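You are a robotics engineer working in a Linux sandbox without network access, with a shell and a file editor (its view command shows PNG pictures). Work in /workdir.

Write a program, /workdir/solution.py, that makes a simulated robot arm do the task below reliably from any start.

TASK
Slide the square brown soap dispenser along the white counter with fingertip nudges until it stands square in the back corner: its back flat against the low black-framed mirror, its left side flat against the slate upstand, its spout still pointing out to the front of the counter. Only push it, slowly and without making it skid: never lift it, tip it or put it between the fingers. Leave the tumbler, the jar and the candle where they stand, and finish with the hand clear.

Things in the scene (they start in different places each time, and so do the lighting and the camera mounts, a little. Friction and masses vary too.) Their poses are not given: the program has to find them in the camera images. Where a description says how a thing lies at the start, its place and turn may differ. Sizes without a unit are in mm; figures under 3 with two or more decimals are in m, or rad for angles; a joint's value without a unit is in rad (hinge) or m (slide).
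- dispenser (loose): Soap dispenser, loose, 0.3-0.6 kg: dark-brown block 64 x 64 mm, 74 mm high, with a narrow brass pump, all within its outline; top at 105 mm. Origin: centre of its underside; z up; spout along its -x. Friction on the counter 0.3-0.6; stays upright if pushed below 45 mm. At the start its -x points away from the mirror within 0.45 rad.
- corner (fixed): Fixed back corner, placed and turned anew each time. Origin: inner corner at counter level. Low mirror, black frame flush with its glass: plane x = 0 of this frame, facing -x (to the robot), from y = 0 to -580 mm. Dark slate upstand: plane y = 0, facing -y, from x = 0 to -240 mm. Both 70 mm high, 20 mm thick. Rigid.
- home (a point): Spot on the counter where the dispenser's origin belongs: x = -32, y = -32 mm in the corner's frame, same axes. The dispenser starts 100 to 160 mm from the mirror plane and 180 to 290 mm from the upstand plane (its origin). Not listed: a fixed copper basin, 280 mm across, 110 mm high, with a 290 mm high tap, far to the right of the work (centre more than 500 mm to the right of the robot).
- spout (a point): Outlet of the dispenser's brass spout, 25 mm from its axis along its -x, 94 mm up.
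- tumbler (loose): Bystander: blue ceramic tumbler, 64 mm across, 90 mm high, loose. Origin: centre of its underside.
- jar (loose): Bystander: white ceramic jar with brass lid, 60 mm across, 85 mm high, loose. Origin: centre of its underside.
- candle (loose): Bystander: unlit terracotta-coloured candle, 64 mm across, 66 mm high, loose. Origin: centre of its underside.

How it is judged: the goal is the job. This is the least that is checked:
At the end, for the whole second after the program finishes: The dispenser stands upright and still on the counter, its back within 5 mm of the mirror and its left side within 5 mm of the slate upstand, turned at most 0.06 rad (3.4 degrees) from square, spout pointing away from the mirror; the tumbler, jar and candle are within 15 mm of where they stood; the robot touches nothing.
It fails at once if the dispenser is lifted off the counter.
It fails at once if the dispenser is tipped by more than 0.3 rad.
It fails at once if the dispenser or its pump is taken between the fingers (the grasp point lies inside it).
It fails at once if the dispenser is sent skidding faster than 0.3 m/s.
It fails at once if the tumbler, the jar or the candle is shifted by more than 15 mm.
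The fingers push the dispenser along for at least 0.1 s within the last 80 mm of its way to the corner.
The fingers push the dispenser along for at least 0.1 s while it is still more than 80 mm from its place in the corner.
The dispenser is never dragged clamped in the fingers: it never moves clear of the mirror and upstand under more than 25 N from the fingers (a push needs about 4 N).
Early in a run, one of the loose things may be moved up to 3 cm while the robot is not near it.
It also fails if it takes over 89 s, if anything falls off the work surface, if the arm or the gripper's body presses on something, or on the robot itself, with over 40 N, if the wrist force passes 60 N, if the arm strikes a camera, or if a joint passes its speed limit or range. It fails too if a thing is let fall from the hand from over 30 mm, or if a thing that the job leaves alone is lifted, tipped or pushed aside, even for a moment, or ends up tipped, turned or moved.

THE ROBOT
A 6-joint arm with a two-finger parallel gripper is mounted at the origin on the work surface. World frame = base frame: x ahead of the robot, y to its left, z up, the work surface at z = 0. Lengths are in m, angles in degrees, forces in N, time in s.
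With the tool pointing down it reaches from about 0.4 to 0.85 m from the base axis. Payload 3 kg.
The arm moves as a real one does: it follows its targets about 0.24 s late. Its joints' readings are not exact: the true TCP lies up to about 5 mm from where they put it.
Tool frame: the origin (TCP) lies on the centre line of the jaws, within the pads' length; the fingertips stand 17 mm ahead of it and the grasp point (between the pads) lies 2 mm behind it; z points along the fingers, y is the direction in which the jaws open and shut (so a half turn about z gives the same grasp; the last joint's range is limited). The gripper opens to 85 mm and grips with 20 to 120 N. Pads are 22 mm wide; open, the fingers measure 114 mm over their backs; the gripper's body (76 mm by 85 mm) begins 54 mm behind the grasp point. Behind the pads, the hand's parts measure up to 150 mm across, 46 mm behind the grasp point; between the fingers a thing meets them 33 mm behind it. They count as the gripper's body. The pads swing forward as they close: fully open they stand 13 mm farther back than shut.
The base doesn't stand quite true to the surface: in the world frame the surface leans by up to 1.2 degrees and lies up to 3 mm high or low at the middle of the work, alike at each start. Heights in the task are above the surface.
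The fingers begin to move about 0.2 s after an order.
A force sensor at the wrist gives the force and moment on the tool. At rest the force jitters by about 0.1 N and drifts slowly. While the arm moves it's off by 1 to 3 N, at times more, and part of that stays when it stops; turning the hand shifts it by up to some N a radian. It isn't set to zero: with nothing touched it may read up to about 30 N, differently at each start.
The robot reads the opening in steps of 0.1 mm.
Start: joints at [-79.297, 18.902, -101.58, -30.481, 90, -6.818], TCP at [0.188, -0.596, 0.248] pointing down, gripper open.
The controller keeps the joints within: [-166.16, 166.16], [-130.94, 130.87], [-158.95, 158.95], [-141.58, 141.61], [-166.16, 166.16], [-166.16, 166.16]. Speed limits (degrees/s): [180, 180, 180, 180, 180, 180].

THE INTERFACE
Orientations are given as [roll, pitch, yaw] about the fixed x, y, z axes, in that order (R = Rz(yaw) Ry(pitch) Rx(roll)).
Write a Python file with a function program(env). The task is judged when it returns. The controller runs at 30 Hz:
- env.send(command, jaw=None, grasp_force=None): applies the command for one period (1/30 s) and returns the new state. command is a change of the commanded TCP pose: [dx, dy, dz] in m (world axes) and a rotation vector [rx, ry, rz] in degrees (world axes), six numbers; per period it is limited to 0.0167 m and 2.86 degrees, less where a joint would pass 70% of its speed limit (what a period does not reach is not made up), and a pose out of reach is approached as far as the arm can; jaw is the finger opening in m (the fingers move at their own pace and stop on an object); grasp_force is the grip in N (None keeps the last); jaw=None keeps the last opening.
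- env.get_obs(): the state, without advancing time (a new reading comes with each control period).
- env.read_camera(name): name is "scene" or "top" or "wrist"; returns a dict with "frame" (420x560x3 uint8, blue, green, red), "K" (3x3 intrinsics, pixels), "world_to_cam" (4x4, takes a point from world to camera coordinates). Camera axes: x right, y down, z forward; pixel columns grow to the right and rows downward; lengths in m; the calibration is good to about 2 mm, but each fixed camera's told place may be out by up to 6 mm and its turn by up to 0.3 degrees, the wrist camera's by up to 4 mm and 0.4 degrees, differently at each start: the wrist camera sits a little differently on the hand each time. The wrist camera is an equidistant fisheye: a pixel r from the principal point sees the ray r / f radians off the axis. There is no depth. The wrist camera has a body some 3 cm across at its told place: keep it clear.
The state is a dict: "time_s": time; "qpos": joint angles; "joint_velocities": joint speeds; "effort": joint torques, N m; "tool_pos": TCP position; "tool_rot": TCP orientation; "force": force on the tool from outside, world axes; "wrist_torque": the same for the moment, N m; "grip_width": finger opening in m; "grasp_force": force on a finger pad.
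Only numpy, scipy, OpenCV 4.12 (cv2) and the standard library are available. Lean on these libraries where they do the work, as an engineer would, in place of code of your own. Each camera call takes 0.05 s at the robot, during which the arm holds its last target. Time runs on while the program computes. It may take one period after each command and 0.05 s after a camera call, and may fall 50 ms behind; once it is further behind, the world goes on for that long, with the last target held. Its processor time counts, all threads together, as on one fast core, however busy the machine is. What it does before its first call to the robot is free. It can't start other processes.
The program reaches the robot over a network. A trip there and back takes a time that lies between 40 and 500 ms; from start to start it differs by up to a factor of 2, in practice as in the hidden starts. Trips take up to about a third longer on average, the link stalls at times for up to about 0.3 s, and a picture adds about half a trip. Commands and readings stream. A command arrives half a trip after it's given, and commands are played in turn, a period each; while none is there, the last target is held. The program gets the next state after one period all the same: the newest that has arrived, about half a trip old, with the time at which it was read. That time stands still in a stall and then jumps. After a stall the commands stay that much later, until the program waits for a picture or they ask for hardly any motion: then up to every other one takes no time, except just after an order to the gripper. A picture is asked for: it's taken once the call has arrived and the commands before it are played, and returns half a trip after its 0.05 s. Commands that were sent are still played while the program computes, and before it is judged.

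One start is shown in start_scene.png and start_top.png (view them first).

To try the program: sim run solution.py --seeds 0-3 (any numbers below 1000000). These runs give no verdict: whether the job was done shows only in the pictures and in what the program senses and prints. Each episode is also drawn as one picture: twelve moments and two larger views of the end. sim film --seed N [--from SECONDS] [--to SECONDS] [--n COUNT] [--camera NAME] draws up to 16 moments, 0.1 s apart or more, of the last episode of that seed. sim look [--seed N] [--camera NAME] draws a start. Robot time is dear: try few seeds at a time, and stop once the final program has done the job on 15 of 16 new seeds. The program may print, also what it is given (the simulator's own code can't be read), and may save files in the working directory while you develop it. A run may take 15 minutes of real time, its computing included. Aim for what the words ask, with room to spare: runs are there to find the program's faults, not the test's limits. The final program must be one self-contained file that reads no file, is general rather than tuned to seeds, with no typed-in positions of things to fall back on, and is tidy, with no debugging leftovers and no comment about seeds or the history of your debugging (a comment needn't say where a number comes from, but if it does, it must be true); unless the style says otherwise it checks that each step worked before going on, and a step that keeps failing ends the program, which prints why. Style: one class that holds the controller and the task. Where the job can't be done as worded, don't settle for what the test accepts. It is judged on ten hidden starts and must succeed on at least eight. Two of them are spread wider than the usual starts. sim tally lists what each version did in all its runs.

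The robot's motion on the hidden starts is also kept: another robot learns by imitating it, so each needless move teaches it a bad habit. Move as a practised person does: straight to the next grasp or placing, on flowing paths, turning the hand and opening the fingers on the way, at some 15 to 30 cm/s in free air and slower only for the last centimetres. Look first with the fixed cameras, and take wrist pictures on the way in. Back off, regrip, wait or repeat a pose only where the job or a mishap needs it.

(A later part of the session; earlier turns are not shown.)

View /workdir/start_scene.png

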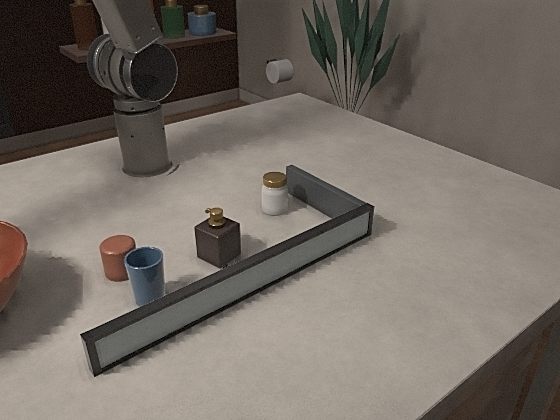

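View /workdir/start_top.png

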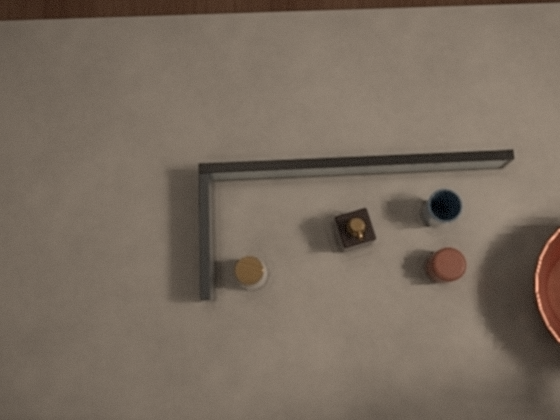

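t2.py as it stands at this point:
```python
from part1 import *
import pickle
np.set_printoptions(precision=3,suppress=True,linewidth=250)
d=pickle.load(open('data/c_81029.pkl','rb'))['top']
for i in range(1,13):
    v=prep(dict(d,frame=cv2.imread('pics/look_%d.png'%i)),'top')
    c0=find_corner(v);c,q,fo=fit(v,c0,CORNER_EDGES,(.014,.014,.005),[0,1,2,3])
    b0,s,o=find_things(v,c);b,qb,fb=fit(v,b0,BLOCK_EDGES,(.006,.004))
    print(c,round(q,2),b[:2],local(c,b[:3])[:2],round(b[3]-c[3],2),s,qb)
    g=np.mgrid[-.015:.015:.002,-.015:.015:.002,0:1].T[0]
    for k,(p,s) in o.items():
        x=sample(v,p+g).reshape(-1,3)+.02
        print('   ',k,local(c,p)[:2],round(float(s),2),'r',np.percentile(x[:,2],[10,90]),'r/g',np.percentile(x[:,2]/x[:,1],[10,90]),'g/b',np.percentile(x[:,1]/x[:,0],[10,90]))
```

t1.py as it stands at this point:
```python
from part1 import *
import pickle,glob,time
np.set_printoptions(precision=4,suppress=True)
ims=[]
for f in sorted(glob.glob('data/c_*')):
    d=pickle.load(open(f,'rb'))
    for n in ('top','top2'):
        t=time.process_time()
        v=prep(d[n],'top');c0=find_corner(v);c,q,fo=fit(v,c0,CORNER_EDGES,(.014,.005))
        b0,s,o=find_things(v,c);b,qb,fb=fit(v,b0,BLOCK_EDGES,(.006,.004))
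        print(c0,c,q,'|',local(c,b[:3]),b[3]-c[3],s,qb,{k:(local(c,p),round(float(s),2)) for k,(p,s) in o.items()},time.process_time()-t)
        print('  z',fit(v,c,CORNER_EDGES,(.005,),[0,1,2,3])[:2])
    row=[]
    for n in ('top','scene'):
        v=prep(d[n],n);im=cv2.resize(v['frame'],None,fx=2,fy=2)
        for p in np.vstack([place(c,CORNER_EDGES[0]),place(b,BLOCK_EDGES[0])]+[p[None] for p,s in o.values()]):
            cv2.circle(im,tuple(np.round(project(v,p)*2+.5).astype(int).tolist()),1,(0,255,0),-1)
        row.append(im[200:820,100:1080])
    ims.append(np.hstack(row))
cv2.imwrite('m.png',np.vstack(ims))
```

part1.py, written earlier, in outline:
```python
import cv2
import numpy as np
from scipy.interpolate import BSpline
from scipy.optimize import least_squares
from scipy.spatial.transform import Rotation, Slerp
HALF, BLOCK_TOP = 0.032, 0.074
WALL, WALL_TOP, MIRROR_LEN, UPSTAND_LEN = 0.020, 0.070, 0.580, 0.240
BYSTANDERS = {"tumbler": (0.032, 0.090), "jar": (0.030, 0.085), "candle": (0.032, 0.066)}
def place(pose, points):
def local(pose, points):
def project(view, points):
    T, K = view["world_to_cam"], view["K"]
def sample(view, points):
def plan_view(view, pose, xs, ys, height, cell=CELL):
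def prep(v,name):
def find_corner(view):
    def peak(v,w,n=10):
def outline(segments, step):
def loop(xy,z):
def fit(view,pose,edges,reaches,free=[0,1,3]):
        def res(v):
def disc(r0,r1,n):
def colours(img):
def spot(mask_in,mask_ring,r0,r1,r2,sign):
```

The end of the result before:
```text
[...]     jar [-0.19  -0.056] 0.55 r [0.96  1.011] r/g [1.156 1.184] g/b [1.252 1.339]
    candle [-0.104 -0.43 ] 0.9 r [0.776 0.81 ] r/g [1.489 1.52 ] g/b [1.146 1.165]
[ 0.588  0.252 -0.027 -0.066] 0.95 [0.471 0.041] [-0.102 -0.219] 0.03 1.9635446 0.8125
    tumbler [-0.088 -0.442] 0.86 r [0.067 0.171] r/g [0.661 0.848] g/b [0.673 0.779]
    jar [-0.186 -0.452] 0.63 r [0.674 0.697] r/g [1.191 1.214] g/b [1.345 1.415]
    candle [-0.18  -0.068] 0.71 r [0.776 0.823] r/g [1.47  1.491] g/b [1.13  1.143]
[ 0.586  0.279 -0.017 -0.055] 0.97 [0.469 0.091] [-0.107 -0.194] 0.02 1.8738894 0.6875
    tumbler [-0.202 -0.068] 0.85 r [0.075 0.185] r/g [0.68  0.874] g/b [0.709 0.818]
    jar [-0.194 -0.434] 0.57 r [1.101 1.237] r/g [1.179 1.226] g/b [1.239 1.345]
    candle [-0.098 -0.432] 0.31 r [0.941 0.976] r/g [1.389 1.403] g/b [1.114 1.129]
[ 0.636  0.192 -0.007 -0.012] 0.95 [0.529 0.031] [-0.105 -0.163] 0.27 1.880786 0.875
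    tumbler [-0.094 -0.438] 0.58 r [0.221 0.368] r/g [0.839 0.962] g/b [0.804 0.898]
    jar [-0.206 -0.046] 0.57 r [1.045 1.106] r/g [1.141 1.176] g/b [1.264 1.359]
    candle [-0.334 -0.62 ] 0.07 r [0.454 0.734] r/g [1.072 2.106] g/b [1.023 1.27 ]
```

```bash
cd /workdir; cat >> part1.py <<'E'

def find_corner(view):
    cell=0.004
    grey=dict(view,image=view['image'].mean(-1))
    def box(im,xs,ys):
        (x0,x1),(y0,y1)=np.round(np.array([xs,ys])/cell).astype(int).tolist()
        return np.roll(cv2.blur(im,(y1-y0,x1-x0),anchor=(0,0)),(-x0,-y0),(0,1))
    best=(-1,None)
    for yaw in np.radians(np.arange(-24,25,2)):
        im,grid=plan_view(grey,np.array([0.62,0,0,yaw]),(-0.45,0.3),(-0.6,0.5),WALL_TOP,cell)
        line=np.minimum(box(im,(-0.012,0),(0,cell)),box(im,(WALL,WALL+0.012),(0,cell)))-box(im,(0,WALL),(0,cell))
        side=box(im,(-UPSTAND_LEN,WALL),(WALL,2*WALL))-box(im,(-UPSTAND_LEN,WALL),(0,WALL))
        s=box(line,(0,cell),(-MIRROR_LEN,WALL))+0.5*side
        i=np.unravel_index(s.argmax(),s.shape)
        if s[i]>best[0]: best=(s[i],np.array([*grid[i][:2],0,yaw]))
    return best[1]
def colours(img):
    b,g,r=np.moveaxis(np.log(img+0.02),-1,0)
    ch=(r-g)+1j*(g-b)
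    out={}
    for k,(h,w,lo) in {'tumbler':(225,45,0),'jar':(60,20,0.4),'candle':(20,18,0.45)}.items():
        out[k]=(abs(np.angle(ch*np.exp(-1j*np.radians(h))))<np.radians(w))*np.clip((abs(ch)-0.05)/0.07,0,1)*(img[...,2]>lo)
    return out
E
python3 t2.py | cut -c1-90 | sed 's/ r \[.*//' | paste - - - -; python3 t1.py
```

```text
[ 0.681  0.182 -0.033 -0.085] 0.99 [ 0.519 -0.024] [-0.144 -0.219] -0.31 1.9954956 0.9375	    tumbler [-0.082 -0.44 ] 0.94	    jar [-0.194 -0.446] 0.96	    candle [-0.19  -0.054] 0.87
[ 0.568  0.176 -0.012  0.029] 0.97 [ 0.461 -0.102] [-0.116 -0.275] 0.03 2.0 0.859375	    tumbler [-0.186 -0.054] 0.98	    jar [-0.202 -0.426] 0.94	    candle [-0.096 -0.434] 0.87
[ 0.631  0.204 -0.025 -0.078] 0.96 [ 0.507 -0.015] [-0.107 -0.228] -0.04 2.0 0.828125	    tumbler [-0.08  -0.428] 0.95	    jar [-0.184 -0.428] 0.93	    candle [-0.188 -0.052] 0.98
[ 0.641  0.26  -0.018 -0.011] 0.97 [0.481 0.081] [-0.157 -0.18 ] -0.24 1.9774776 0.953125	    tumbler [-0.19  -0.452] 0.97	    jar [-0.188 -0.044] 0.96	    candle [-0.096 -0.442] 0.85
[ 1.073 -0.246 -0.328 -0.007] 0.79 [ 1.048 -0.638] [-0.022 -0.392] 0.13 0.051801804 0.6562	    tumbler [-0.38 -0.62] 0.0	    jar [-0.016 -0.298] 0.02	    candle [ 0.01  -0.398] 0.0
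[ 1.964 -0.997 -2.074 -0.017] 0.97 [ 1.702 -1.4  ] [-0.255 -0.407] 0.5 0.0 1.0	    tumbler [-0.38 -0.62] 0.0	    jar [-0.38 -0.62] 0.0	    candle [ 0.018 -0.51 ] 0.47
[ 1.685 -0.044 -1.482 -0.037] 0.94 [ 1.655 -0.449] [-0.015 -0.405] -0.09 0.051801804 1.0	    tumbler [-0.38 -0.62] 0.0	    jar [-0.38 -0.62] 0.0	    candle [ 0.014 -0.282] 0.05
[ 0.664  0.185 -0.03   0.119] 0.98 [ 0.536 -0.073] [-0.157 -0.241] -0.39 1.990991 0.953125	    tumbler [-0.094 -0.438] 0.89	    jar [-0.202 -0.048] 0.91	    candle [-0.198 -0.432] 0.82
[ 0.716  0.17  -0.024 -0.081] 0.99 [ 0.566 -0.003] [-0.136 -0.184] -0.14 1.9864864 0.95312	    tumbler [-0.198 -0.432] 0.95	    jar [-0.182 -0.052] 0.94	    candle [-0.102 -0.432] 0.81
[ 1.189 -0.499 -0.566  0.02 ] 0.72 [ 0.939 -0.9  ] [-0.259 -0.396] -0.03 0.0 0.84375	    tumbler [-0.38 -0.62] 0.0	    jar [ 0.018 -0.62 ] 0.53	    candle [ 0.014 -0.362] 0.12
[ 0.935  0.478 -0.034 -0.016] 0.58 [0.676 0.088] [-0.252 -0.395] 0.59 0.0 0.53125	    tumbler [-0.38 -0.62] 0.0	    jar [0.01  0.032] 0.02	    candle [ 0.018 -0.006] 0.39
[ 0.639  0.209 -0.017 -0.013] 0.99 [0.531 0.031] [-0.106 -0.18 ] 0.28 1.9887388 0.9375	    tumbler [-0.092 -0.454] 0.94	    jar [-0.202 -0.058] 0.96	    candle [-0.198 -0.43 ] 0.93
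[0.5648 0.2346 0.     0.1396] [0.5613 0.2315 0.     0.1391] 0.9675675675675676 | [-0.1263 -0.2852  0.    ] 0.021149058405524057 2.0 0.953125 {'tumbler': (array([-0.096, -0.446,  0.09 ]), 0.94), 'jar': (array([-0.184, -0.45 ,  0.085]), 0.96), 'candle': (array([-0.192, -0.05 ,  0.066]), 0.98)} 0.241130077
  z (array([ 0.5626,  0.2324, -0.0067,  0.1397]), np.float64(0.9945945945945946))
[0.5648 0.2346 0.     0.1396] [0.5611 0.2316 0.     0.1396] 0.9675675675675676 | [-0.1263 -0.2855  0.    ] 0.030320795937170714 2.0 0.90625 {'tumbler': (array([-0.096, -0.446,  0.09 ]), 0.94), 'jar': (array([-0.184, -0.45 ,  0.085]), 0.96), 'candle': (array([-0.192, -0.05 ,  0.066]), 0.98)} 0.23448636899999986
  z (array([ 0.5627,  0.2324, -0.0067,  0.1395]), np.float64(0.9945945945945946))
[ 0.6548  0.182   0.     -0.0698] [ 0.6532  0.1795  0.     -0.0767] 0.9783783783783784 | [-0.1272 -0.1862  0.    ] -0.4509735194412142 1.9887388 0.90625 {'tumbler': (array([-0.2  , -0.454,  0.09 ]), 0.95), 'jar': (array([-0.17 , -0.072,  0.085]), 0.94), 'candle': (array([-0.086, -0.44 ,  0.066]), 0.83)} 0.2287104649999998
  z (array([ 0.6526,  0.1794,  0.0018, -0.0767]), np.float64(0.9783783783783784))
[ 0.6548  0.182   0.     -0.0698] [ 0.6533  0.1795  0.     -0.0769] 0.9783783783783784 | [-0.1274 -0.186   0.    ] -0.45584238001239713 1.9887388 0.921875 {'tumbler': (array([-0.2  , -0.454,  0.09 ]), 0.95), 'jar': (array([-0.17 , -0.072,  0.085]), 0.94), 'candle': (array([-0.086, -0.44 ,  0.066]), 0.83)} 0.2343012229999999
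  z (array([ 0.653 ,  0.1795,  0.0006, -0.0764]), np.float64(0.972972972972973))
```

```bash
cd /workdir; python3 - <<'E'
s=open('part1.py').read()
s=s.replace("return np.roll(cv2.blur(im,(y1-y0,x1-x0),anchor=(0,0)),(-x0,-y0),(0,1))","return cv2.warpAffine(cv2.blur(im,(y1-y0,x1-x0),anchor=(0,0)),np.float32([[1,0,-y0],[0,1,-x0]]),im.shape[::-1],flags=cv2.INTER_NEAREST,borderMode=cv2.BORDER_REPLICATE)")
open('part1.py','w').write(s)
E
python3 t2.py | cut -c1-90 | sed 's/ r \[.*//' | paste - - - -
cat > part2.py <<'E'

import pickle
TIP=np.array([0.011,0,0.017])
def attitude(yaw,lean,roll=0):
    return Rotation.from_euler('ZXY',[yaw,-np.radians(roll),-np.radians(lean)])*Rotation.from_euler('x',np.pi)
class X:
    def __init__(s,env):
        s.env=env;s.state=env.get_obs();s.rot=Rotation.from_euler('xyz',s.state['tool_rot'],degrees=True)
        s.tip=s.state['tool_pos']+s.rot.apply(TIP);s.log=[];s.pics=[];s.tag=''
    def step(s,tip,rot):
        d=(tip-rot.apply(TIP))-(s.tip-s.rot.apply(TIP))
        s.state=s.env.send(np.r_[d,(rot*s.rot.inv()).as_rotvec(degrees=True)],jaw=0.02)
        s.tip,s.rot=np.array(tip),rot;s.log.append((s.tag,s.tip,rot.as_quat(),s.state))
    def hold(s,t):
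        for _ in range(int(t/DT)): s.step(s.tip,s.rot)
    def go(s,pts,rot,T):
        pts=np.vstack([s.tip]+pts);n=len(pts);k=min(3,n-1)
        sp=BSpline(np.r_[[0]*k,np.linspace(0,1,n-k+1),[1]*k],pts,k);sl=Slerp([0,1],Rotation.concatenate([s.rot,rot]))
        for u in np.linspace(0,1,int(T/DT)):
            u=u*u*(3-2*u);s.step(sp(u),sl(u))
    def look(s,tag):
        s.hold(.5)
        v={n:s.env.read_camera(n) for n in ('wrist','top','scene')};s.pics.append((tag,v,s.state));return v
    def creep(s,d,L,v,lim):
        f0=s.state['force']
        for i in range(int(L/v/DT)):
            s.step(s.tip+d*v*DT,s.rot)
            if np.linalg.norm(s.state['force']-f0)>lim: break
    def run(s):
        v=prep(s.env.read_camera('top'),'top');c,q,_=fit(v,find_corner(v),CORNER_EDGES,(.014,.005))
        b,_,o=find_things(v,c);b,qb,_=fit(v,b,BLOCK_EDGES,(.006,.004));s.c,s.b=c,b
        print(c,b,local(c,b[:3]))
        R=attitude(b[3],18);s.tag='go'
        s.go([s.tip+[0.0,.18,.05],place(b,[-.05,0,.22]),place(b,[-.05,0,.13])],R,3.5)
        v=prep(dict(s.look('hover')['top']),'top');print(s.state['qpos'],s.state['tool_pos']+R.apply(TIP)-s.tip)
        s.tag='down';s.go([place(b,[-.05,0,.03])],R,1.2);s.look('low')
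        y=local(c,b[:3])[1];R=attitude(c[3],18);s.tag='push1'
        s.go([place(c,[-.08,y,.03])],R,3);s.look('near1')
        s.tag='creep1';s.creep(place((0,0,0,c[3]),[1,0,0]),.035,.005,9);s.hold(.7);s.look('touch1')
        s.tag='move';R=attitude(c[3]+np.pi/2,15,15)
        s.go([place(c,p) for p in ([-.1,y,.03],[-.11,y-.08,.04],[-.06,y-.06,.04],[-.038,y-.05,.033])],R,3);s.look('side')
        s.tag='push2';s.go([place(c,[-.038,-.085,.033])],R,5);s.look('near2')
        s.tag='creep2';s.creep(place((0,0,0,c[3]),[0,1,0]),.04,.005,9);s.hold(.7);s.look('touch2')
        s.tag='out';s.go([place(c,[-.04,-.09,.035]),place(c,[-.05,-.1,.11])],R,1);s.look('end')
def program(env):
    x=X(env)
    try: x.run()
    finally: pickle.dump((x.log,x.pics,x.c,x.b),open('/workdir/data/x.pkl','wb'))
E
cat part1.py part2.py > ex.py; sim run ex.py --seeds 11
```

```text
[ 0.681  0.182 -0.033 -0.085] 0.99 [ 0.519 -0.024] [-0.144 -0.219] -0.31 1.9954956 0.9375	    tumbler [-0.082 -0.44 ] 0.94	    jar [-0.194 -0.446] 0.96	    candle [-0.19  -0.054] 0.87
[ 0.568  0.176 -0.012  0.029] 0.97 [ 0.461 -0.102] [-0.116 -0.275] 0.03 2.0 0.859375	    tumbler [-0.186 -0.054] 0.98	    jar [-0.202 -0.426] 0.94	    candle [-0.096 -0.434] 0.87
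[ 0.631  0.204 -0.025 -0.078] 0.96 [ 0.507 -0.015] [-0.107 -0.228] -0.04 2.0 0.828125	    tumbler [-0.08  -0.428] 0.95	    jar [-0.184 -0.428] 0.93	    candle [-0.188 -0.052] 0.98
[ 0.641  0.26  -0.018 -0.011] 0.97 [0.481 0.081] [-0.157 -0.18 ] -0.24 1.9774776 0.953125	    tumbler [-0.19  -0.452] 0.97	    jar [-0.188 -0.044] 0.96	    candle [-0.096 -0.442] 0.85
[ 0.574  0.254 -0.011 -0.008] 0.99 [ 0.452 -0.02 ] [-0.119 -0.275] 0.31 1.9954956 0.96875	    tumbler [-0.204 -0.042] 0.84	    jar [-0.186 -0.454] 0.95	    candle [-0.104 -0.448] 0.89
[ 0.572  0.262 -0.006 -0.055] 0.97 [0.448 0.032] [-0.111 -0.236] -0.2 1.9681889 0.96875	    tumbler [-0.192 -0.058] 0.98	    jar [-0.08  -0.434] 0.96	    candle [-0.196 -0.45 ] 0.89
[ 0.655  0.248 -0.016  0.064] 0.98 [0.517 0.   ] [-0.154 -0.239] -0.22 1.9749457 0.96875	    tumbler [-0.198 -0.07 ] 0.98	    jar [-0.096 -0.442] 0.89	    candle [-0.184 -0.45 ] 0.87
[ 0.664  0.185 -0.03   0.119] 0.98 [ 0.536 -0.073] [-0.157 -0.241] -0.39 1.990991 0.953125	    tumbler [-0.094 -0.438] 0.89	    jar [-0.202 -0.048] 0.91	    candle [-0.198 -0.432] 0.82
[ 0.716  0.17  -0.024 -0.081] 0.99 [ 0.566 -0.003] [-0.136 -0.184] -0.14 1.9864864 0.95312	    tumbler [-0.198 -0.432] 0.95	    jar [-0.182 -0.052] 0.94	    candle [-0.102 -0.432] 0.81
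[ 0.587  0.253 -0.027 -0.064] 0.95 [0.471 0.041] [-0.102 -0.219] 0.03 1.9657968 0.75	    tumbler [-0.088 -0.442] 0.99	    jar [-0.18 -0.45] 0.89	    candle [-0.178 -0.068] 0.97
[ 0.586  0.279 -0.016 -0.055] 0.99 [0.468 0.089] [-0.107 -0.196] 0.08 1.9773377 0.578125	    tumbler [-0.2   -0.068] 0.98	    jar [-0.186 -0.432] 0.96	    candle [-0.094 -0.428] 0.93
[ 0.639  0.209 -0.017 -0.013] 0.99 [0.531 0.031] [-0.106 -0.18 ] 0.28 1.9887388 0.9375	    tumbler [-0.092 -0.454] 0.94	    jar [-0.202 -0.058] 0.96	    candle [-0.198 -0.43 ] 0.93
seed 11: ran (36.16 s, 0.11 s of it while the program computed)
  peaks (forces smoothed over 0.04 s; joint_speed as a share of its limit): {'wrist_N': 53.87, 'joint_speed': 0.35}
  printed:
    [ 0.57825729  0.27660863  0.         -0.06774926] [ 0.46092101  0.06327688  0.         -0.02297212] [-0.10262508 -0.22078571  0.        ]
    [  -1.3223974    21.13897942 -158.93922217 -106.98024312   89.80814015
        0.46234101] [ 0.01946797 -0.0008525   0.02208345]
seed 11 drawn, picture: /workdir/pics/film_3_11.png
1 run
```

View /workdir/pics/film_3_11.png

```bash
cd /workdir; cp data/x.pkl data/x1.pkl; cat > k.py <<'E'
from part1 import *
import pickle
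np.set_printoptions(precision=4,suppress=True,linewidth=200)
log,pics,c,b=pickle.load(open('data/x1.pkl','rb'))
q=np.radians([l[3]['qpos'] for l in log]);p=np.array([l[3]['tool_pos'] for l in log]);R=Rotation.from_euler('xyz',[l[3]['tool_rot'] for l in log],degrees=True)
z=R.apply([0,0,1])
er=np.c_[np.cos(q[:,0]),np.sin(q[:,0]),0*q[:,0]];et=np.cross([0,0,1],er);ez=np.array([0,0,1.])+0*er
cols=[ez,er,et,z]
for a in (q[:,1],q[:,1]+q[:,2],q[:,1]+q[:,2]-q[:,3]):
    cols+=[-er*np.sin(a)[:,None]+ez*np.cos(a)[:,None],er*np.cos(a)[:,None]+ez*np.sin(a)[:,None]]
A=np.stack([c_.ravel() for c_ in cols],1);x=np.linalg.lstsq(A,p.ravel(),rcond=None)[0];print(x,np.std(A@x-p.ravel()))
cols=[ez,er,et,z]
for a in (q[:,1],q[:,1]-q[:,2],q[:,1]-q[:,2]+q[:,3]):
    cols+=[er*np.sin(a)[:,None]+ez*np.cos(a)[:,None],er*np.cos(a)[:,None]-ez*np.sin(a)[:,None]]
A=np.stack([c_.ravel() for c_ in cols],1);x=np.linalg.lstsq(A,p.ravel(),rcond=None)[0];print(x,np.std(A@x-p.ravel()))
f0=log[0][3]['force']
for i,l in enumerate(log):
    if i%6==0 and i>100: print(i,l[0],round(l[3]['time_s'],2),np.round(local(c,l[1])*1e3,1),np.round(local(c,p[i]+R[i].apply([.011,0,.017]))*1e3,1),np.round(l[3]['force']-f0,1),round(l[3]['grip_width'],4))
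I=[v['wrist']['frame'] for t,v,s in pics]+[pics[0][1]['top']['frame']]
cv2.imwrite('m.png',np.vstack([np.hstack(I[i*3:i*3+3]) for i in range(3)]))
E
python3 k.py
```

View /workdir/m.png

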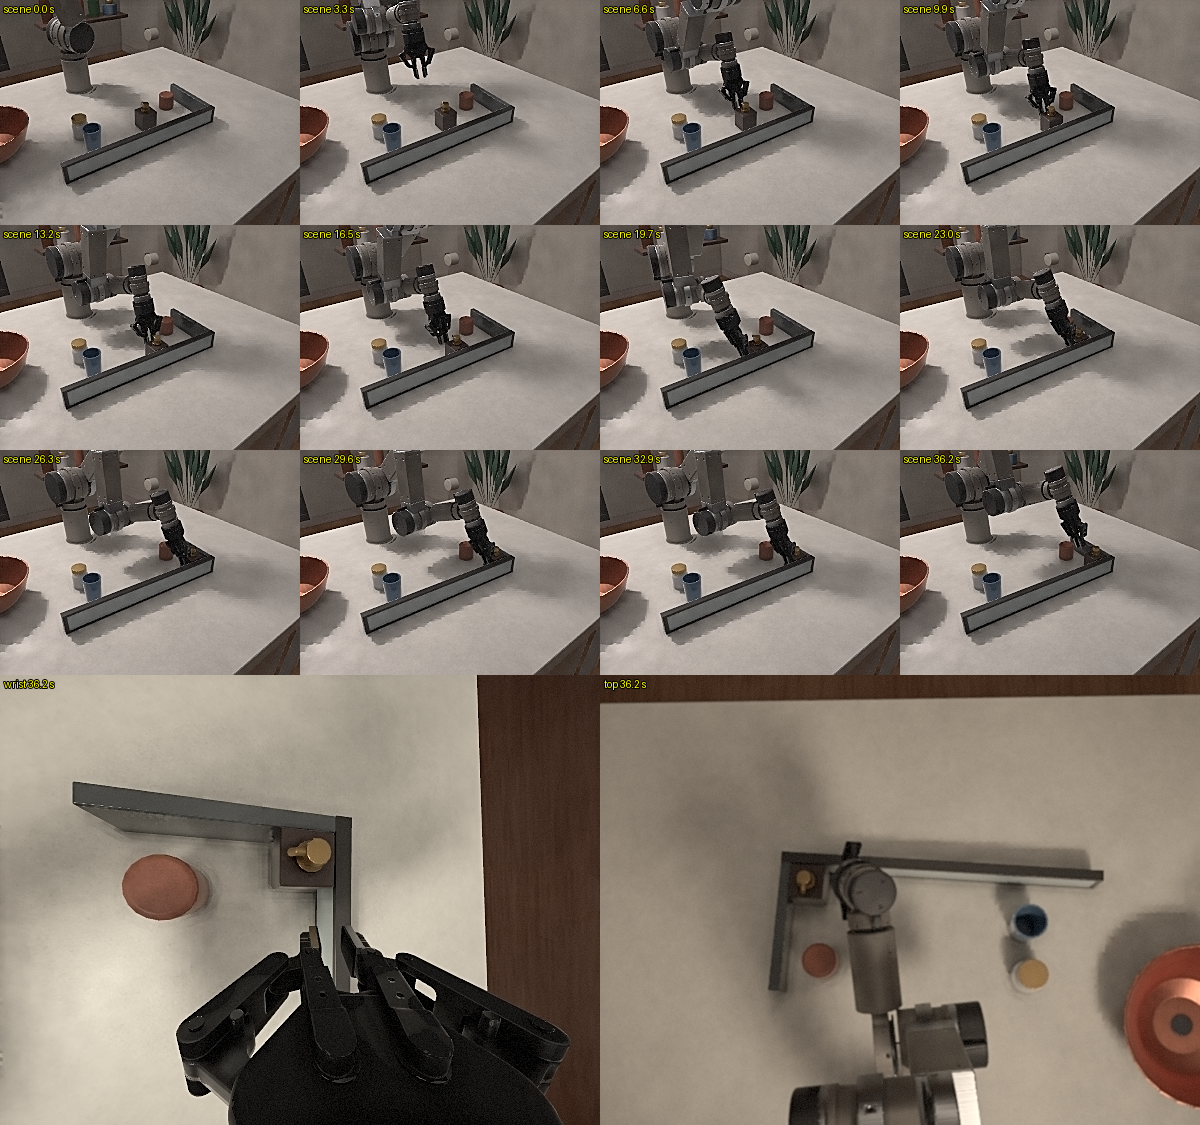

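```text
[ 0.419   0.5505  0.0784  0.1713  0.1123 -0.0439  0.0895  0.2587  0.0564 -0.0472] 0.02519799150831167
[ 0.2755  0.      0.0742  0.2099  0.3619  0.      0.3148  0.      0.232  -0.    ] 3.1187064126328975e-16
102 go 3.72 [-152.6 -223.   130.3] [-139.3 -233.8  172.3] [-0.2  1.4  0.2] 0.02
108 go 3.98 [-152.6 -223.   130. ] [-134.2 -225.1  160. ] [0.9 1.  0.9] 0.02
114 go 4.15 [-152.6 -223.   130. ] [-133.5 -223.4  155.3] [-0.2  0.   0.2] 0.02
120 down 5.26 [-152.6 -223.   130. ] [-133.3 -222.3  149. ] [0.8 0.4 0.6] 0.02
126 down 5.45 [-152.6 -223.   122.2] [-133.3 -222.5  149. ] [0.8 0.4 0.7] 0.02
132 down 5.66 [-152.6 -223.   102.8] [-133.1 -222.5  147.9] [0.7 0.6 0.3] 0.02
138 down 5.84 [-152.6 -223.    77.9] [-132.3 -222.5  140.9] [0.4 0.  1. ] 0.02
144 down 6.07 [-152.6 -223.    53.4] [-132.2 -222.5  120.9] [0.6 0.5 1.5] 0.02
150 down 6.27 [-152.6 -223.    35.5] [-134.6 -222.6   96.5] [0.6 0.4 0.1] 0.02
156 down 6.44 [-152.6 -223.    30. ] [-134.5 -222.6   76.4] [ 0.1  0.  -0. ] 0.02
162 down 6.65 [-152.6 -223.    30. ] [-134.5 -222.4   58.4] [0.5 1.3 0.2] 0.02
168 down 6.86 [-152.6 -223.    30. ] [-132.4 -221.8   51.4] [ 0.6  0.9 -0. ] 0.02
174 push1 7.98 [-152.3 -223.    30. ] [-130.5 -221.9   49.9] [0.4 0.6 0.4] 0.02
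180 push1 8.17 [-150.5 -223.    30. ] [-130.5 -221.9   49.9] [0.6 0.6 0.5] 0.02
186 push1 8.38 [-147.1 -222.9   30. ] [-130.  -221.8   50. ] [0.3 0.2 0.7] 0.02
192 push1 8.58 [-142.4 -222.7   30. ] [-129.1 -221.8   48.6] [ 0.1  0.5 -0.1] 0.02
198 push1 8.78 [-136.6 -222.5   30. ] [-125.9 -221.7   49.1] [-0.4  0.4 -0.1] 0.02
204 push1 8.97 [-130.  -222.3   30. ] [-121.2 -221.4   49.6] [-0.6 -0.1 -0.3] 0.02
210 push1 9.16 [-123.  -222.1   30. ] [-116.2 -220.6   49.8] [-0.3 -0.3 -0.3] 0.02
216 push1 9.38 [-115.7 -221.9   30. ] [-109.  -220.8   49.8] [-0.2  0.9 -0.6] 0.02
222 push1 9.58 [-108.4 -221.7   30. ] [-102.  -220.7   49.8] [-0.4  0.1 -0.4] 0.02
228 push1 9.77 [-101.4 -221.4   30. ] [ -95.4 -220.6   49.8] [-0.1  0.7  0.1] 0.02
234 push1 9.97 [ -95.  -221.2   30. ] [ -87.9 -220.4   49.8] [-0.3  0.7 -0. ] 0.02
240 push1 10.18 [ -89.3 -221.1   30. ] [ -80.9 -220.2   49.8] [-0.2  0.4  0.5] 0.02
246 push1 10.38 [ -84.8 -220.9   30. ] [ -74.4 -220.    49.8] [-0.4  0.9 -0.6] 0.02
252 push1 10.57 [ -81.7 -220.8   30. ] [ -68.6 -219.8   49.8] [-0.   0.5 -0.8] 0.02
258 push1 10.78 [ -80.1 -220.8   30. ] [ -63.7 -219.6   49.8] [-0.6  0.1 -0.8] 0.02
264 push1 10.93 [ -80.  -220.8   30. ] [ -61.1 -219.5   49.8] [ 0.1  0.3 -0.5] 0.02
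270 push1 11.17 [ -80.  -220.8   30. ] [ -58.7 -219.5   49.9] [-0.3  0.5 -0.3] 0.02
276 creep1 12.22 [ -79.8 -220.8   30. ] [ -57.9 -219.4   49.9] [-0.2  0.1 -0.2] 0.02
282 creep1 12.47 [ -78.8 -220.8   30. ] [ -57.9 -219.4   49.9] [ 0.1  0.1 -0.4] 0.02
288 creep1 12.65 [ -77.8 -220.8   30. ] [ -57.9 -219.4   49.8] [-0.9  0.5  0.1] 0.02
294 creep1 12.87 [ -76.8 -220.8   30. ] [ -57.  -219.4   49.8] [-3.4  2.  -0.1] 0.02
300 creep1 13.07 [ -76.2 -220.8   30. ] [ -56.6 -219.2   49.6] [-16.4   1.1   6.5] 0.02
306 creep1 13.28 [ -76.2 -220.8   30. ] [ -56.3 -219.2   49.4] [-32.8   1.1  16.9] 0.02
312 creep1 13.43 [ -76.2 -220.8   30. ] [ -56.2 -219.2   49.3] [-41.3   1.1  22.1] 0.02
318 creep1 13.68 [ -76.2 -220.8   30. ] [ -56.1 -219.2   49.3] [-45.    1.2  24.3] 0.02
324 creep1 13.87 [ -76.2 -220.8   30. ] [ -56.1 -219.2   49.3] [-45.6   1.1  24.8] 0.02
330 creep1 14.07 [ -76.2 -220.8   30. ] [ -56.1 -219.2   49.3] [-45.5   1.   24.7] 0.02
336 move 15.11 [ -76.2 -220.8   30. ] [ -56.1 -219.2   49.3] [-45.6   1.1  24.9] 0.02
342 move 15.41 [ -78.6 -220.9   30. ] [ -56.1 -219.2   49.3] [-45.5   1.1  24.9] 0.02
348 move 15.62 [ -83.7 -222.3   30.2] [ -56.1 -219.2   49.3] [-45.7   1.1  24.8] 0.02
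354 move 15.79 [ -89.9 -226.5   30.7] [ -56.2 -219.    49.8] [-41.5  -5.   -1.6] 0.02
360 move 15.99 [ -95.5 -234.8   31.8] [ -58.1 -218.6   52.4] [-8.4 -0.4 -3.8] 0.02
366 move 16.21 [ -99.1 -246.9   33.4] [ -62.8 -222.5   54.3] [0.8 0.6 1.1] 0.02
372 move 16.41 [ -99.6 -260.8   35.3] [ -68.2 -230.5   55. ] [0.4 2.3 0.2] 0.02
378 move 16.62 [ -96.4 -273.3   37.1] [ -71.9 -242.5   56.4] [-0.2  2.3  0. ] 0.02
384 move 16.79 [ -89.5 -281.    38.4] [ -72.9 -253.9   57.1] [-0.8  0.4  0. ] 0.02
390 move 17.01 [ -79.9 -283.4   39. ] [ -71.6 -267.    57.6] [1.  0.4 0. ] 0.02
396 move 17.19 [ -69.1 -282.3   38.7] [ -69.1 -274.    57.6] [-0.2  0.2  0.2] 0.02
402 move 17.42 [ -58.5 -279.3   37.6] [ -59.5 -278.2   58.2] [0.8 1.1 1.2] 0.02
408 move 17.61 [ -49.4 -275.8   36. ] [ -49.6 -278.1   58.1] [1.3 0.9 1.4] 0.02
414 move 17.81 [ -42.7 -272.9   34.4] [ -39.2 -276.5   57.2] [1.5 1.2 1.8] 0.02
420 move 18.0 [ -38.8 -271.1   33.2] [ -30.  -275.9   55.9] [-0.1  0.5  0.1] 0.02
426 move 18.22 [ -38.  -270.8   33. ] [ -22.  -274.4   54.3] [-0.4  1.9 -0.5] 0.02
432 move 18.4 [ -38.  -270.8   33. ] [ -17.8 -271.8   53.4] [0.  1.2 0.4] 0.02
438 move 18.54 [ -38.  -270.8   33. ] [ -16.3 -270.7   53. ] [0.  1.1 1. ] 0.02
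444 push2 19.81 [ -38.  -270.4   33. ] [ -15.5 -269.7   52.9] [-0.5  1.3  0.4] 0.02
450 push2 20.01 [ -38.  -268.4   33. ] [ -15.5 -269.7   52.9] [-0.6  1.2  0.5] 0.02
456 push2 20.2 [ -38.  -264.8   33. ] [ -15.5 -269.2   52.9] [-0.   1.2  0.9] 0.02
462 push2 20.4 [ -38.  -259.8   33. ] [ -15.6 -267.2   53. ] [-0.   0.9  0.7] 0.02
468 push2 20.61 [ -38.  -253.6   33. ] [ -15.7 -263.6   53.1] [-0.3  0.7  0.4] 0.02
474 push2 20.78 [ -38.  -246.2   33. ] [ -15.  -260.1   54.6] [-5.4 -2.7 -1.5] 0.02
480 push2 21.0 [ -38.  -237.8   33. ] [ -15.  -254.    54.4] [-5.3 -3.   2.2] 0.02
486 push2 21.2 [ -38.  -228.6   33. ] [ -15.  -246.9   54.1] [-1.9 -1.6  1.4] 0.02
492 push2 21.4 [ -38.  -218.7   33. ] [ -15.1 -238.4   53.7] [-0.5 -0.6  1.7] 0.02
498 push2 21.61 [ -38.  -208.2   33. ] [ -15.3 -229.    53.2] [0.1 0.3 1.5] 0.02
504 push2 21.78 [ -38.  -197.4   33. ] [ -15.4 -220.7   53. ] [-0.9  0.8  1.1] 0.02
510 push2 22.01 [ -38.  -186.3   33. ] [ -15.4 -209.2   52.9] [-0.9  0.7  1.6] 0.02
516 push2 22.21 [ -38.  -175.1   33. ] [ -15.5 -198.5   52.9] [0.  0.1 1.7] 0.02
522 push2 22.38 [ -38.  -163.9   33. ] [ -15.5 -188.9   52.8] [0.  0.7 0. ] 0.02
528 push2 22.61 [ -38.  -152.9   33. ] [ -15.5 -176.5   52.8] [-0.3  0.5 -0.3] 0.02
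534 push2 22.81 [ -38.  -142.3   33. ] [ -15.5 -165.5   52.9] [0.4 0.8 0.6] 0.02
540 push2 23.01 [ -38.  -132.1   33. ] [ -15.4 -154.6   52.9] [-0.5  0.8  0.7] 0.02
546 push2 23.21 [ -38.  -122.5   33. ] [ -15.4 -143.9   53. ] [-0.5  0.4 -0.4] 0.02
552 push2 23.41 [ -38.  -113.7   33. ] [ -15.2 -133.6   53.4] [-0.2  1.3 -0.7] 0.02
558 push2 23.61 [ -38.  -105.8   33. ] [ -15.  -123.8   53.9] [-0.3  1.4 -0.3] 0.02
564 push2 23.78 [-38.  -98.9  33. ] [ -14.8 -115.9   54.3] [-0.2  1.   0.6] 0.02
570 push2 23.97 [-38.  -93.3  33. ] [ -15.1 -108.4   53.6] [0.3 0.1 1.4] 0.02
576 push2 24.21 [-38. -89.  33.] [-15.3 -99.7  53.1] [0.  0.6 1.3] 0.02
582 push2 24.38 [-38.  -86.2  33. ] [-15.4 -94.5  53. ] [-0.2  1.1  1.2] 0.02
588 push2 24.57 [-38. -85.  33.] [-15.5 -89.8  53. ] [-0.3  0.1  1.7] 0.02
594 push2 24.76 [-38. -85.  33.] [-15.5 -86.7  52.9] [-0.5  0.3  1.9] 0.02
600 push2 24.99 [-38. -85.  33.] [-15.5 -84.5  52.9] [-0.3  0.2  1. ] 0.02
606 creep2 26.1 [-38.  -84.7  33. ] [-15.5 -83.9  52.9] [ 0.  -0.1  1.1] 0.02
612 creep2 26.31 [-38.  -83.7  33. ] [-15.5 -83.9  52.9] [ 0.  -0.1  1. ] 0.02
618 creep2 26.48 [-38.  -82.7  33. ] [-15.5 -83.9  52.9] [ 0.  -0.2  1. ] 0.02
624 creep2 26.71 [-38.  -81.7  33. ] [-15.3 -82.5  53.3] [-0.2  0.4  0.4] 0.02
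630 creep2 26.88 [-38.  -80.7  33. ] [-15.4 -81.7  53. ] [0.2 0.5 1.3] 0.02
636 creep2 27.08 [-38.  -79.7  33. ] [-15.5 -80.7  52.9] [-0.   0.1  0.8] 0.02
642 creep2 27.31 [-38.  -78.7  33. ] [-15.6 -79.8  52.7] [0.1 0.  0.9] 0.02
648 creep2 27.5 [-38.  -77.7  33. ] [-15.6 -78.7  52.9] [ 0.3  0.4 -0.4] 0.02
654 creep2 27.69 [-38.  -76.7  33. ] [-15.4 -77.9  53.1] [ 0.   0.5 -0.4] 0.02
660 creep2 27.91 [-38.  -75.7  33. ] [-15.5 -76.7  52.9] [0.2 0.4 1.1] 0.02
666 creep2 28.09 [-38.  -74.7  33. ] [-15.5 -76.   52.7] [-0.   0.3  1.7] 0.02
672 creep2 28.31 [-38.  -73.7  33. ] [-15.5 -74.8  52.9] [-0.2  0.8  0.4] 0.02
678 creep2 28.51 [-38.  -72.7  33. ] [-15.4 -73.9  53.1] [-0.8  1.3  0.2] 0.02
684 creep2 28.71 [-38.  -71.7  33. ] [-15.4 -72.9  52.9] [-0.1  0.6  1.6] 0.02
690 creep2 28.91 [-38.  -70.7  33. ] [-15.6 -71.8  52.8] [0.3 0.5 1.8] 0.02
696 creep2 29.1 [-38.  -69.7  33. ] [-15.5 -71.   52.8] [-0.3  0.6  0.2] 0.02
702 creep2 29.28 [-38.  -68.7  33. ] [-15.5 -69.9  53.1] [-0.2  0.8  0.1] 0.02
708 creep2 29.48 [-38.  -67.7  33. ] [-15.4 -69.1  52.9] [-0.4  0.2  2.5] 0.02
714 creep2 29.71 [-38.  -66.7  33. ] [-15.5 -67.8  52.9] [-0.1  0.3  1.4] 0.02
720 creep2 29.91 [-38.  -65.7  33. ] [-15.5 -67.   52.8] [-0.   0.7  0.8] 0.02
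726 creep2 30.1 [-38.  -64.7  33. ] [-15.5 -66.3  52.9] [-2.1 -1.8  0.4] 0.02
732 creep2 30.3 [-38.  -63.7  33. ] [-15.2 -66.1  52.7] [-5.2 -7.9  5.8] 0.02
738 creep2 30.47 [-38.  -63.7  33. ] [-14.9 -66.   52.7] [ -7.2 -12.1   8. ] 0.02
744 creep2 30.67 [-38.  -63.7  33. ] [-14.6 -65.9  52.7] [ -8.7 -16.5   8.8] 0.02
750 creep2 30.88 [-38.  -63.7  33. ] [-14.5 -65.8  52.7] [ -9.2 -17.9   8.9] 0.02
756 creep2 31.11 [-38.  -63.7  33. ] [-14.5 -65.8  52.7] [ -9.3 -18.2   9.1] 0.02
762 creep2 31.3 [-38.  -63.7  33. ] [-14.5 -65.8  52.7] [ -9.4 -18.3   9. ] 0.02
768 creep2 31.5 [-38.  -63.7  33. ] [-14.5 -65.8  52.7] [ -9.5 -18.4   9. ] 0.02
774 out 32.54 [-38.4 -67.7  33.8] [-14.5 -65.8  52.7] [ -9.4 -18.3   9.1] 0.02
780 out 32.78 [-40.1 -79.   41.9] [-14.5 -65.8  52.7] [ -9.4 -18.4   9.1] 0.02
786 out 32.98 [-43.7 -90.3  64.3] [-14.5 -66.1  52.6] [-2.1 -5.4  6.2] 0.02
792 out 33.18 [-47.9 -97.6  94.3] [-18.  -74.4  61.2] [-0.  3.  0.] 0.02
798 out 33.38 [ -50. -100.  110.] [-20.4 -85.8  83.2] [0.  2.6 0.1] 0.02
804 out 33.54 [ -50. -100.  110.] [-23.1 -91.9 104.5] [-0.3  0.8  1. ] 0.02
810 out 33.78 [ -50. -100.  110.] [-26.3 -96.4 124.5] [-0.7  1.2  0.4] 0.02
```

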